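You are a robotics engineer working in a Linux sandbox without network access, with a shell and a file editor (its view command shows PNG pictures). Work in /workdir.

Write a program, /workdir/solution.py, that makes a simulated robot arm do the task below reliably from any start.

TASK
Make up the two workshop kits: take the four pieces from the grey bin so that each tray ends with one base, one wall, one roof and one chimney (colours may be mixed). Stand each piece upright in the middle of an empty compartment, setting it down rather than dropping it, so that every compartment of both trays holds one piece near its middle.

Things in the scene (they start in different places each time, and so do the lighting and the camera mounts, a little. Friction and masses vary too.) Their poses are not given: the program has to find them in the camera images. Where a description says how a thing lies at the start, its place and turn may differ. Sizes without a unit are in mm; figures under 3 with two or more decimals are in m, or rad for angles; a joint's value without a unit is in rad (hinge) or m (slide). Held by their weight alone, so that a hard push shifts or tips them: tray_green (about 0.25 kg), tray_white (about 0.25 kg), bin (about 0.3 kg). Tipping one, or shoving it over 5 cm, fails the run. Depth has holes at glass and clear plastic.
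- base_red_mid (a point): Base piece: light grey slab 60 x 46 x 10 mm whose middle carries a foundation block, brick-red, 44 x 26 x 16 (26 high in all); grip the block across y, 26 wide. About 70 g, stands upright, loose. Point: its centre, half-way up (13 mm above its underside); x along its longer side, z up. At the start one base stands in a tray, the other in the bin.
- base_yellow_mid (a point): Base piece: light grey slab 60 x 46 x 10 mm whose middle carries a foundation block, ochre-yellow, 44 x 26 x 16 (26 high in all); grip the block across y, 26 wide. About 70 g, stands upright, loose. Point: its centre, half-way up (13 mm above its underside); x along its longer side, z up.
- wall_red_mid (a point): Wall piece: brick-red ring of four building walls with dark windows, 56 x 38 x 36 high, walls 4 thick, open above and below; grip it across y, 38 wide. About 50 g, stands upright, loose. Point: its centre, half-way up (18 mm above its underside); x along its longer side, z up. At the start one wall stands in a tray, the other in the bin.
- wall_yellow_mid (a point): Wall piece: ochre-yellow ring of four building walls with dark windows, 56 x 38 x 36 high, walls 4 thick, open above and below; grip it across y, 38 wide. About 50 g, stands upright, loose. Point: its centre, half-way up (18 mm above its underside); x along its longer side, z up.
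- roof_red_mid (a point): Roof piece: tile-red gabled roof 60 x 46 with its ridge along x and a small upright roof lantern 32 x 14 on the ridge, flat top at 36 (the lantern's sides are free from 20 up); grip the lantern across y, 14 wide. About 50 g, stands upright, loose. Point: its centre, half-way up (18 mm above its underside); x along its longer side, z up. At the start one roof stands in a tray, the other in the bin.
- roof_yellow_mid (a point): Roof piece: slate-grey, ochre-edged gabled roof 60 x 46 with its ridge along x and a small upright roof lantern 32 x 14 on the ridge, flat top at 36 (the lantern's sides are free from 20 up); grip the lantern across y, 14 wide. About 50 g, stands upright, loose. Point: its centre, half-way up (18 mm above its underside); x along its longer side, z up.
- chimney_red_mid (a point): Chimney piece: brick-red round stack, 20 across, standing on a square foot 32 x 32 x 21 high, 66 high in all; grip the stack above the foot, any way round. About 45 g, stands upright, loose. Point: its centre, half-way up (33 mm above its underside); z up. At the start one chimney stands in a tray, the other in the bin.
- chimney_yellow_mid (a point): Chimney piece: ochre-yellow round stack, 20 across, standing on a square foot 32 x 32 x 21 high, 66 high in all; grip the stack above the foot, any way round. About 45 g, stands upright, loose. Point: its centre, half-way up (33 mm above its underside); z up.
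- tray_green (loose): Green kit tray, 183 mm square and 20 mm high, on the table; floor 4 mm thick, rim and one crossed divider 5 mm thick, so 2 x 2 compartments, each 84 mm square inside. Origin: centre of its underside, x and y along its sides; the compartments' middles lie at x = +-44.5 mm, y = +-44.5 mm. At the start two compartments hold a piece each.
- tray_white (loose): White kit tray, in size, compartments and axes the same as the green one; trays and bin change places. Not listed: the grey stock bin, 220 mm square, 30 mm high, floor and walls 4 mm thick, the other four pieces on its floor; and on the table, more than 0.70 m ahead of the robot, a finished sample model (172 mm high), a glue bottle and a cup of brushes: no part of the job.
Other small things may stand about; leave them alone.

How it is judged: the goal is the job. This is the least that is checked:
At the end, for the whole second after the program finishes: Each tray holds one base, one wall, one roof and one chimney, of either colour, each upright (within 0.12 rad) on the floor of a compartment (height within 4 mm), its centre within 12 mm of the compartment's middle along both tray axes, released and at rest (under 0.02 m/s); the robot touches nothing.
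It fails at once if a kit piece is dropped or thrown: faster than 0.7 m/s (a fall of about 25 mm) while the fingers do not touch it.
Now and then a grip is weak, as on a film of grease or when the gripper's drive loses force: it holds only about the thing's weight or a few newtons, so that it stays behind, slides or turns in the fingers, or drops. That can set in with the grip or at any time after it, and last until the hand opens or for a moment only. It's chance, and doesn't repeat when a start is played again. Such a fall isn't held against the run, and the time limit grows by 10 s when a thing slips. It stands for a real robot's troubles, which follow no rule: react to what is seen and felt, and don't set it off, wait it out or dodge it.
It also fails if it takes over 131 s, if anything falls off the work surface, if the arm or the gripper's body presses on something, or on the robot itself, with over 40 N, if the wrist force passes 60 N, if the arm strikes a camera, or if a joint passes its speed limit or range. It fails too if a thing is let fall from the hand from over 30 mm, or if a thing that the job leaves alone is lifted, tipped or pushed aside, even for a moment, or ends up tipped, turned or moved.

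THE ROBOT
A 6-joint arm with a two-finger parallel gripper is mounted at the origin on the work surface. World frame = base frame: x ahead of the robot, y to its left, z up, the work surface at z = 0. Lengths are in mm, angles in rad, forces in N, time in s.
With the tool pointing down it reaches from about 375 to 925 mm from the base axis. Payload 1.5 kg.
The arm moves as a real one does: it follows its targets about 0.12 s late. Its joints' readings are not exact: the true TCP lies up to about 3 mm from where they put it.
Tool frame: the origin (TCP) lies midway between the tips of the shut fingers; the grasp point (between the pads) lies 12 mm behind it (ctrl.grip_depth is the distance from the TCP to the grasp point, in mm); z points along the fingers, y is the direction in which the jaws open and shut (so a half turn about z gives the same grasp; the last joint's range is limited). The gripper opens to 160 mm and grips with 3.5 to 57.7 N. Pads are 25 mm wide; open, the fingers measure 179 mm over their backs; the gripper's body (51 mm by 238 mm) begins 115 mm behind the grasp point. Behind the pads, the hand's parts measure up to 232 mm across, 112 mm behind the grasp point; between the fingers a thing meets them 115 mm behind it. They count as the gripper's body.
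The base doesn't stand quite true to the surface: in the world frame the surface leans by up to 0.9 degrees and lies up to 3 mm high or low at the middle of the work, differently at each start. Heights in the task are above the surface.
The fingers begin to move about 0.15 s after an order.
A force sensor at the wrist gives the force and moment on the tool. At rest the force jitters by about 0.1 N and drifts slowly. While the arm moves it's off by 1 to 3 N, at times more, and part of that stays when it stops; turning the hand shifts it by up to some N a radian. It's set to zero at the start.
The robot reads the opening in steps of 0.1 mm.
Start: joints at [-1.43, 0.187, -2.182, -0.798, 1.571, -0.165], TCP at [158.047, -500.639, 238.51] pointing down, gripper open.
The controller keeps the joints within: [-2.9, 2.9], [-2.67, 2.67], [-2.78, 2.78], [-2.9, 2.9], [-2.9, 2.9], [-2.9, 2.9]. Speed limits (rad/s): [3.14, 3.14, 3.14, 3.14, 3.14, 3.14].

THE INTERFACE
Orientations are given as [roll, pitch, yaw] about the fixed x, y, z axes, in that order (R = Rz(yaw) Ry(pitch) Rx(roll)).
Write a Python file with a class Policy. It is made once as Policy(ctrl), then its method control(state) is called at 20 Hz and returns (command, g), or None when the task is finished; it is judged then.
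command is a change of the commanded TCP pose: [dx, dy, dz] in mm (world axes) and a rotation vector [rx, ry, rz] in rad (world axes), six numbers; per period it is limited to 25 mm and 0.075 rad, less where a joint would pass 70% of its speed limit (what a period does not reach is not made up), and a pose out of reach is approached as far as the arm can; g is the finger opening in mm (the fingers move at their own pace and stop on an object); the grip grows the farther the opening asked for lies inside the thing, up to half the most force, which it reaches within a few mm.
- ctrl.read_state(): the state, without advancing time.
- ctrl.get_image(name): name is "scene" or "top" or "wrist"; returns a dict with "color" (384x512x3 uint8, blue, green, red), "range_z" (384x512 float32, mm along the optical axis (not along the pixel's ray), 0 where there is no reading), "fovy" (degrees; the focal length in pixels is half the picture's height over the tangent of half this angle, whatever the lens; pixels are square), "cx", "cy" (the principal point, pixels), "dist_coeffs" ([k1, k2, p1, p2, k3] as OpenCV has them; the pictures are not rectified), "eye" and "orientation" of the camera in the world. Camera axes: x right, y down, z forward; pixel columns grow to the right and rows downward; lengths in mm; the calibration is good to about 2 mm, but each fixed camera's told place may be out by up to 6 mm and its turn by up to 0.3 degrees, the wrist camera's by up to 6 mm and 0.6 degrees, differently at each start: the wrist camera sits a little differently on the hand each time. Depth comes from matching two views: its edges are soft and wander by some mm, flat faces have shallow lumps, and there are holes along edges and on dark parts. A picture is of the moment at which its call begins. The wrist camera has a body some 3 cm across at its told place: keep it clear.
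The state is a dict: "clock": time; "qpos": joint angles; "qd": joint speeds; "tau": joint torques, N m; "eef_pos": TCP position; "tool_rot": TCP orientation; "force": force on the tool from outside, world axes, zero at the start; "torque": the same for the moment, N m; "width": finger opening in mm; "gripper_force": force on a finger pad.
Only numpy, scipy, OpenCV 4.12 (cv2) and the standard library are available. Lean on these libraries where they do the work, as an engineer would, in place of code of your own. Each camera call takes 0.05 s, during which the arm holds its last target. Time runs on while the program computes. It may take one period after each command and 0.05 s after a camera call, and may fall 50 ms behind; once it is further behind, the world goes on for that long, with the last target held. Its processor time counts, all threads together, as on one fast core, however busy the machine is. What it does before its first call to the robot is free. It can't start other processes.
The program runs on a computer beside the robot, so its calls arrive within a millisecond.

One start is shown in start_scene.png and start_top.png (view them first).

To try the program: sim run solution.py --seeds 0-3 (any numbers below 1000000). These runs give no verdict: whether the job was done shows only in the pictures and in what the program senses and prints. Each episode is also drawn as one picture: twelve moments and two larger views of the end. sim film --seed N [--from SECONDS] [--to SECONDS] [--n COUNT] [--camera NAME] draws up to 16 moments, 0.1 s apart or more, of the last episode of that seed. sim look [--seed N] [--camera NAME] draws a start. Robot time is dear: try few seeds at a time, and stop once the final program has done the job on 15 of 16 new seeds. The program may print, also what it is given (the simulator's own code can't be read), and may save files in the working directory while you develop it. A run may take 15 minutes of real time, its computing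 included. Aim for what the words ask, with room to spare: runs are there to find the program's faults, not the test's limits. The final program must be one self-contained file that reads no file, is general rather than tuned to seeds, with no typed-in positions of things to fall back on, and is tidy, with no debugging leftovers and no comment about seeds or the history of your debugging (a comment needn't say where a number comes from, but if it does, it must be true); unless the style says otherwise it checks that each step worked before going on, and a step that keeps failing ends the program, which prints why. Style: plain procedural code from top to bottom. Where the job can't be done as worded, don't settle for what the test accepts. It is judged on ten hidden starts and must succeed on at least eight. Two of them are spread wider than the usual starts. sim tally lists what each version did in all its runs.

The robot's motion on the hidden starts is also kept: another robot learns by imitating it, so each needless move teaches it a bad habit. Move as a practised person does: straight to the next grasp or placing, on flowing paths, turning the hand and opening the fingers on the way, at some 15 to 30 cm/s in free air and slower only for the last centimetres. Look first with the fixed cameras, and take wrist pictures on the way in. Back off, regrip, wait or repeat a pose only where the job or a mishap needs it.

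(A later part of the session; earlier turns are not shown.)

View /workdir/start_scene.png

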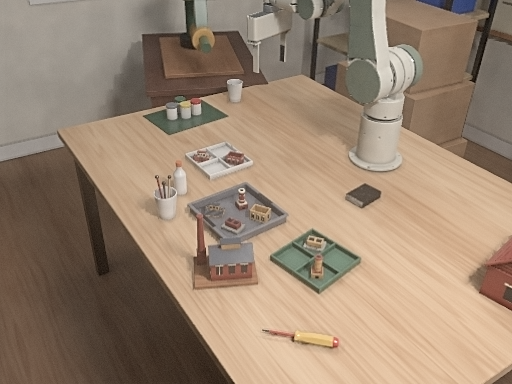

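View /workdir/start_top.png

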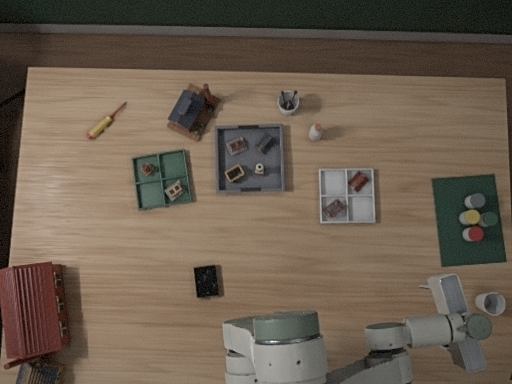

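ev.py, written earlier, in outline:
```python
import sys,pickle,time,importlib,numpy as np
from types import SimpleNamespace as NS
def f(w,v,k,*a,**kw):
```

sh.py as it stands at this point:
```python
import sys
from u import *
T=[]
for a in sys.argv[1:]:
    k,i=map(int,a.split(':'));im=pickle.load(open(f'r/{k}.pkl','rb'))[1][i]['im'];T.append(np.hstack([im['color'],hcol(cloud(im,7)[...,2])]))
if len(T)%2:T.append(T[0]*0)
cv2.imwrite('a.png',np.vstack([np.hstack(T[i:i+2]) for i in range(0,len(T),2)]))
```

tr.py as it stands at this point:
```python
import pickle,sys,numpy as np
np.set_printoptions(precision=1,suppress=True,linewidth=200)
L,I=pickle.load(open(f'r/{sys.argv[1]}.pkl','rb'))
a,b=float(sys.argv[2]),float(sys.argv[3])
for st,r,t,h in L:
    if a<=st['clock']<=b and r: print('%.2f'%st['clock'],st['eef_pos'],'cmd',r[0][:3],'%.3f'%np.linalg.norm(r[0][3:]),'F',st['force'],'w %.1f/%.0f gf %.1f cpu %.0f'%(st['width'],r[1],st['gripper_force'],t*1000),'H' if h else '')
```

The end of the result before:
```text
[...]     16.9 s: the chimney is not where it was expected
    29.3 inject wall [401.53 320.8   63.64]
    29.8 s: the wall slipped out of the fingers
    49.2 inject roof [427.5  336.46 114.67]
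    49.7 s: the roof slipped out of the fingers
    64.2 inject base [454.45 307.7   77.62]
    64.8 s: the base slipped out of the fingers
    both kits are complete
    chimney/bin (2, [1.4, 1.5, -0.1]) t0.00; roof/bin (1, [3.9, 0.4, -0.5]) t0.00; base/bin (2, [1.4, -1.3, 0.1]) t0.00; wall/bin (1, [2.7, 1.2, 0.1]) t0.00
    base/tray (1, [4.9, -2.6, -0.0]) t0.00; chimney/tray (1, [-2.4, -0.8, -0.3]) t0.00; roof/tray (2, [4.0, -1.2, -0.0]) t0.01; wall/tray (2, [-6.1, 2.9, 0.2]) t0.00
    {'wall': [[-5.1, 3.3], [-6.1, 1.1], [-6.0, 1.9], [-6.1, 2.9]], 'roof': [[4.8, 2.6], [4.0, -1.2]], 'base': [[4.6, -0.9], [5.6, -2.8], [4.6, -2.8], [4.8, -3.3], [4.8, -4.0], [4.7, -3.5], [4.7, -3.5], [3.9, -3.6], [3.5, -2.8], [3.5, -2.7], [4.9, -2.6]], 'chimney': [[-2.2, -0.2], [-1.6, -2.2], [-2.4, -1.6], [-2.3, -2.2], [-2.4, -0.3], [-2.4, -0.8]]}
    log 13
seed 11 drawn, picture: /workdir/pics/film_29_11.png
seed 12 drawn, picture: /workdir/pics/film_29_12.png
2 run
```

```bash
cd /workdir; f(){ grep -v -e "g=1 q=\(0.9\|1\)" -e "g=300" $1 | cut -c1-100; }; f r/12.txt | head -95; echo ------; f r/13.txt | head -130
```

View /workdir/pics/film_29_12.png

```text
0.00 pick ['chimney']
1.83 view 0 [True, False, False]
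2.38 view 1 [True, False, False]
2.73 view 2 [True, False, False]
3.93 move_fingers [12.0]
4.28 place ['chimney']
5.63 view 3 [True, True, False]
6.23 view 4 [True, True, False]
6.38 recover ['chimney']
6.73 move_fingers [28.0]
7.03 look_for ['chimney']
7.83 view 5 [True, True, True]
      fit chimney n=0 g=1 q=0.00 
      NOT FOUND chimney [1.   0.   0.94]
      fit chimney n=672 g=2500 q=0.99 [442.76 130.91  14.97] yaw 2.36 tilt 1.72 d=
7.93 pick ['chimney']
9.95 view 6 [True, True, True]
10.90 move_fingers [12.0]
11.25 place ['chimney']
13.10 view 7 [True, True, True]
13.20 touch_down ['']
14.30 move_fingers [31.2]
14.65 view 8 [True, True, True]
      fit chimney n=781 g=1 q=0.48 [ 522.8  -148.63    7.43] yaw 2.13 tilt 0.67 d=[ 2.87  1.44 -1.91
      NOT FOUND chimney [1.   0.21 0.03]
14.75 look_for ['chimney']
16.35 view 9 [True, True, True]
      fit chimney n=65 g=1 q=0.10 [ 535.48 -143.64    6.72] yaw 2.07 tilt 1.55 d=[16.99  8.93 -3.1 ]
      NOT FOUND chimney [0.84 0.01 0.55]
      fit chimney n=281 g=2500 q=1.00 [ 524.46 -148.77    0.9 ] yaw 0.54 tilt 0.03 d=
16.45 pick ['chimney']
16.95 view 10 [True, True, True]
18.10 move_fingers [12.0]
18.45 place ['chimney']
20.95 view 11 [True, True, True]
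21.05 touch_down ['']
22.25 move_fingers [31.3]
22.60 view 12 [True, True, True]
22.70 pick ['wall']
25.45 view 13 [True, True, True]
26.40 move_fingers [30.0]
26.75 place ['wall']
26.90 put_back ['wall']
27.15 view 14 [True, True, True]
27.25 touch_down ['']
28.00 move_fingers [46.0]
28.30 view 15 [True, True, True]
28.40 pick ['wall']
29.00 view 16 [True, True, True]
29.95 move_fingers [30.0]
30.30 place ['wall']
32.00 view 17 [True, True, True]
32.10 touch_down ['']
32.80 recover ['wall']
32.95 move_fingers [53.9]
33.25 look_for ['wall']
34.05 view 18 [True, True, True]
34.15 pick ['roof']
35.85 view 19 [True, True, True]
36.80 move_fingers [6.0]
37.15 place ['roof']
38.25 recover ['roof']
38.60 move_fingers [22.0]
38.90 look_for ['roof']
39.70 view 20 [True, True, True]
      fit roof n=0 g=1 q=0.00 
      NOT FOUND roof [1.  0.  0.9]
      fit roof n=1161 g=2500 q=1.00 [ 432.12 -221.76    5.74] yaw -1.83 tilt 0.23 d=
39.80 pick ['roof']
40.57 view 21 [True, True, True]
41.52 move_fingers [6.0]
41.87 place ['roof']
44.07 view 22 [True, True, True]
44.17 touch_down ['']
45.37 move_fingers [25.8]
45.72 view 23 [True, True, True]
45.82 pick ['base']
47.77 view 24 [True, True, True]
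48.67 move_fingers [18.0]
49.02 place ['base']
50.47 recover ['base']
50.82 move_fingers [34.0]
51.12 look_for ['base']
51.92 view 25 [True, True, True]
      fit base n=0 g=1 q=0.00 
      NOT FOUND base [1.   0.   0.97]
      fit base n=900 g=2500 q=1.00 [413.9    4.47  -3.73] yaw 2.25 tilt 0.02 d=
52.02 pick ['base']
52.77 view 26 [True, True, True]
53.77 move_fingers [18.0]
54.12 place ['base']
56.32 view 27 [True, True, True]
56.42 touch_down ['']
57.42 move_fingers [37.9]
57.77 view 28 [True, True, True]
------
0.00 pick ['chimney']
1.68 view 0 [False, False, True]
3.03 view 1 [False, True, True]
3.93 view 2 [True, True, True]
4.28 view 3 [True, True, True]
5.53 move_fingers [12.0]
5.88 place ['chimney']
7.13 recover ['chimney']
7.48 move_fingers [28.0]
7.78 look_for ['chimney']
8.58 view 4 [True, True, True]
      fit chimney n=0 g=1 q=0.00 
      NOT FOUND chimney [0.89 0.   0.85]
      fit chimney n=505 g=2500 q=0.99 [461.6  188.18  17.97] yaw 2.14 tilt 1.73 d=
8.68 pick ['chimney']
10.57 view 5 [True, True, True]
11.53 move_fingers [12.0]
11.88 place ['chimney']
13.68 view 6 [True, True, True]
13.78 touch_down ['']
14.78 move_fingers [31.1]
15.12 view 7 [True, True, True]
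15.22 pick ['chimney']
16.82 view 8 [True, True, True]
      fit chimney n=37 g=1 q=0.00 
      NOT FOUND chimney [0.76 0.   0.59]
16.93 recover ['chimney']
17.27 move_fingers [52.0]
17.57 look_for ['chimney']
18.38 view 9 [True, True, True]
      fit chimney n=34 g=1 q=0.00 
      NOT FOUND chimney [0.77 0.   0.58]
      fit chimney n=283 g=2500 q=1.00 [488.55 331.6    1.75] yaw 0.52 tilt 0.03 d=
18.48 pick ['chimney']
19.01 view 10 [True, True, True]
20.16 move_fingers [12.0]
20.51 place ['chimney']
23.21 view 11 [True, True, True]
23.31 touch_down ['']
24.26 move_fingers [31.2]
24.61 view 12 [True, True, True]
24.71 pick ['wall']
27.36 view 13 [True, True, True]
28.31 move_fingers [30.0]
28.66 place ['wall']
29.76 recover ['wall']
30.11 move_fingers [45.9]
30.41 look_for ['wall']
31.21 view 14 [True, True, True]
      fit wall n=0 g=1 q=0.00 
      NOT FOUND wall [1.   0.   0.97]
      fit wall n=361 g=2500 q=0.41 [413.81 323.42  30.03] yaw -0.30 tilt 1.61 d=
32.98 view 15 [True, True, True]
      fit wall n=0 g=1 q=0.00 
      NOT FOUND wall [1.   0.   0.94]
      fit wall n=653 g=2500 q=0.37 [423.97 310.46  38.82] yaw -2.78 tilt 1.57 d=
      fit wall n=127 g=2500 q=0.10 [268.07 186.53  14.96] yaw 2.57 tilt 2.84 d=
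34.41 view 16 [True, True, True]
      fit wall n=0 g=1 q=0.00 
      NOT FOUND wall [1. 0. 1.]
      fit wall n=295 g=2500 q=0.47 [410.37 345.64  38.46] yaw 0.35 tilt 1.58 d=
      fit wall n=697 g=2500 q=0.09 [241.59 170.96  33.52] yaw 0.59 tilt 2.43 d=
36.12 view 17 [True, True, True]
      fit wall n=0 g=1 q=0.00 
      NOT FOUND wall [0.93 0.   0.87]
      fit wall n=407 g=2500 q=0.54 [413.39 306.91  38.51] yaw 0.36 tilt 1.56 d=
37.64 view 18 [True, True, True]
      fit wall n=0 g=1 q=0.00 
      NOT FOUND wall [0.85 0.   0.77]
      fit wall n=670 g=2500 q=1.00 [422.91 309.42  29.89] yaw 1.03 tilt 1.57 d=
37.74 pick ['wall']
39.61 view 19 [True, True, True]
40.76 move_fingers [30.0]
41.11 place ['wall']
43.16 view 20 [True, True, True]
43.26 touch_down ['']
44.46 move_fingers [49.9]
44.81 view 21 [True, True, True]
44.91 pick ['roof']
46.71 view 22 [True, True, True]
47.56 move_fingers [6.0]
47.91 place ['roof']
49.66 recover ['roof']
50.01 move_fingers [22.0]
50.31 look_for ['roof']
51.11 view 23 [True, True, True]
      fit roof n=0 g=1 q=0.00 
      NOT FOUND roof [0.78 0.   0.64]
      fit roof n=636 g=2500 q=0.51 [463.89 236.2   26.13] yaw 2.10 tilt 2.33 d=
52.97 view 24 [True, True, True]
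      fit roof n=0 g=1 q=0.00 
      NOT FOUND roof [1.   0.   0.91]
      fit roof n=691 g=2500 q=1.00 [451.65 245.04  13.06] yaw -1.56 tilt 0.53 d=
53.07 pick ['roof']
54.55 view 25 [True, True, True]
55.45 move_fingers [6.0]
55.80 place ['roof']
57.60 view 26 [True, True, True]
57.70 touch_down ['']
59.15 move_fingers [25.8]
59.50 view 27 [True, True, True]
59.60 pick ['base']
61.80 view 28 [True, True, True]
62.85 move_fingers [18.0]
63.20 place ['base']
64.75 recover ['base']
65.10 move_fingers [34.0]
65.40 look_for ['base']
66.20 view 29 [True, True, True]
      fit base n=0 g=1 q=0.00 
      NOT FOUND base [0.99 0.   0.83]
      fit base n=710 g=2500 q=1.00 [444.09 221.96  -1.33] yaw 1.44 tilt 0.01 d=
66.30 pick ['base']
67.15 view 30 [True, True, True]
68.15 move_fingers [18.0]
68.50 place ['base']
71.05 view 31 [True, True, True]
71.15 touch_down ['']
72.10 move_fingers [37.8]
72.45 view 32 [True, True, True]
```

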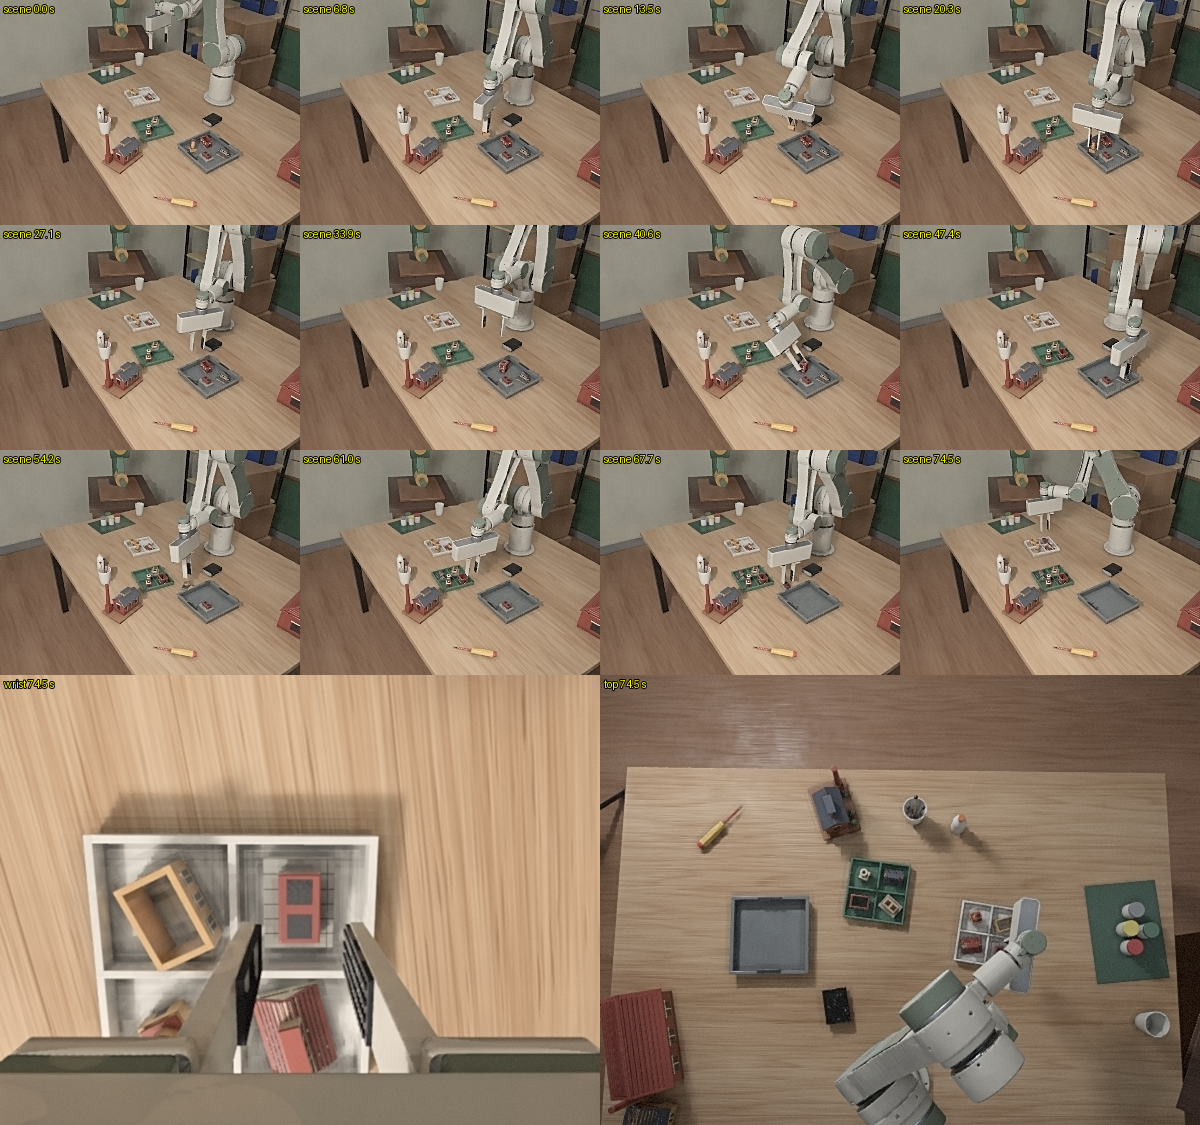

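```bash
cd /workdir; cat > o5.py <<'E'
import sys;sys.argv=['','solution']
from ev import *
import cv2
# unwrap the wall's visible outer faces from logged views
T=[];
for k in range(1,14):
  I=pickle.load(open(f'r/{k}.pkl','rb'))[1]
  for i,sn in enumerate(I):
    if not any(p.kind=='wall' and p.seen and np.linalg.norm(p.pose[:2,3]-sn['st']['eef_pos'][:2])<200 for p in sn['pieces']): continue
    w=world(sn);v=S.make_view(w)
    for p in w.pieces:
        if p.kind!='wall' or not p.seen or not S.update_piece(w,v,p): continue
        for ax,sg in((0,1),(0,-1),(1,1),(1,-1)):
            n=np.zeros(3);n[ax]=sg;half=(28,19);c=n*half[ax]+[0,0,18];e=S.to_local(p.pose,v.camera[:3,3])-c;cs=e@n/np.linalg.norm(e)
            if cs<.42: continue
            a,z=np.meshgrid(np.arange(-32,32,.25),np.arange(40,-4,-.25));P=np.zeros(a.shape+(3,));P[...,ax]=sg*half[ax];P[...,1-ax]=a;P[...,2]=z
            uv=cv2.projectPoints(S.to_local(v.camera,S.to_world(p.pose,P.reshape(-1,3))),np.zeros(3),np.zeros(3),w.lens.matrix,w.lens.distortion)[0].reshape(a.shape+(2,)).astype(np.float32)
            J=cv2.remap(sn['im']['color'],uv,None,cv2.INTER_CUBIC);cv2.putText(J,f'{k}:{i} {ax} {cs:.2f} t{S.tilt_of(p.pose):.1f}',(0,12),0,.45,(0,255,0));T.append((cs,J))
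T=[j for _,j in sorted(T,key=lambda t:-t[0])][:28];T+=[T[0]*0]*(28-len(T))
cv2.imwrite('b.png',np.vstack([np.hstack(T[i:i+7]) for i in range(0,28,7)]))
E
python3 o5.py; python3 sh.py 13:14 13:15 13:18 13:19 13:20 13:23; python3 tr.py 12 31.9 33
```

View /workdir/b.png

View /workdir/a.png

```text
31.90 [551.6  -6.2  66.4] cmd [ 2.1 10.   0. ] 0.016 F [-0.2 -0.4 -0.6] w 38.0/30 gf 28.7 cpu 0 H
31.95 [554.2   6.5  66.4] cmd [ 2.4 11.4 -1.4] 0.018 F [ 0.5  0.5 -0.5] w 38.0/30 gf 28.7 cpu 0 H
32.00 [556.6  18.5  66.4] cmd [ 1.6  7.8 -3.1] 0.012 F [ 1.1  0.4 -0.5] w 38.0/30 gf 28.7 cpu 23 H
32.10 [561.2  39.3  65.9] cmd [ 0.5  2.7 -2.6] 0.005 F [1.1 4.  0.2] w 38.0/30 gf 28.7 cpu 9 H
32.15 [562.3  44.2  65.1] cmd [-0.   0.7 -3.4] 0.002 F [-0.3 -0.1  1.2] w 38.0/30 gf 28.7 cpu 0 H
32.20 [563.5  48.6  63.1] cmd [-0.2 -0.2 -3.9] 0.000 F [ 0.8 -0.4  0.5] w 38.0/30 gf 28.7 cpu 6 H
32.25 [563.6  52.9  60.1] cmd [-0.2 -0.2 -4.5] 0.000 F [-0.2  1.7 -0.3] w 38.0/30 gf 28.7 cpu 8 H
32.30 [563.9  54.1  56.7] cmd [-0.2 -0.2 -4.6] 0.000 F [0.1 1.  0.1] w 38.0/30 gf 28.7 cpu 0 H
32.35 [563.9  53.7  52.5] cmd [-0.2 -0.2 -4.1] 0.000 F [ 0.3 -0.3  0. ] w 38.0/30 gf 28.7 cpu 0 H
32.40 [563.5  53.7  47.6] cmd [-0.2 -0.2 -4.1] 0.000 F [ 0.1 -0.5  0.4] w 38.0/30 gf 6.8 cpu 0 H
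32.45 [562.8  53.9  42.5] cmd [-0.1 -0.1 -4.3] 0.000 F [-0.   0.3 -0.5] w 38.0/30 gf 3.0 cpu 0 H
32.50 [562.3  53.7  37.7] cmd [ 0.   0.  -3.9] 0.000 F [-0.1  0.1 -1. ] w 37.9/30 gf 28.8 cpu 0 H
32.55 [562.2  53.4  33.4] cmd [ 0.   0.  -3.3] 0.000 F [-0.1  0.1 -1. ] w 37.9/30 gf 28.9 cpu 0 H
32.60 [562.4  53.3  29.4] cmd [ 0.   0.  -2.7] 0.000 F [ 0.4  0.1 -0.6] w 37.9/30 gf 28.8 cpu 0 H
32.65 [562.4  53.2  25.5] cmd [ 0.   0.  -2.1] 0.000 F [ 0.5 -0.2 -0.7] w 37.9/30 gf 28.8 cpu 0 H
32.70 [562.3  53.2  22. ] cmd [ 0.   0.  -1.5] 0.000 F [ 0.2  0.3 -1.1] w 37.9/30 gf 28.8 cpu 0 H
32.75 [564.2  53.1  21.1] cmd [ 0.   0.  -0.9] 0.000 F [-3.2  0.2 12.8] w 37.9/30 gf 28.9 cpu 0 H
32.80 [566.7  53.   21. ] cmd [0. 0. 0.] 0.000 F [-7.2  0.9 28.4] w 37.9/30 gf 28.9 cpu 1 
32.85 [568.2  52.9  20.9] cmd [0. 0. 0.] 0.000 F [-5.7  0.4 26.7] w 37.9/30 gf 28.9 cpu 0 
32.90 [569.2  52.8  20.8] cmd [0. 0. 0.] 0.000 F [-7.8  0.9 31.6] w 37.9/30 gf 28.9 cpu 0 
32.95 [569.4  52.8  20.8] cmd [0. 0. 0.] 0.000 F [-8.5  0.9 32.4] w 37.9/54 gf 28.9 cpu 0 
33.00 [569.4  52.8  20.8] cmd [0. 0. 0.] 0.000 F [-7.3  0.9 30.1] w 37.9/54 gf 28.9 cpu 0
```

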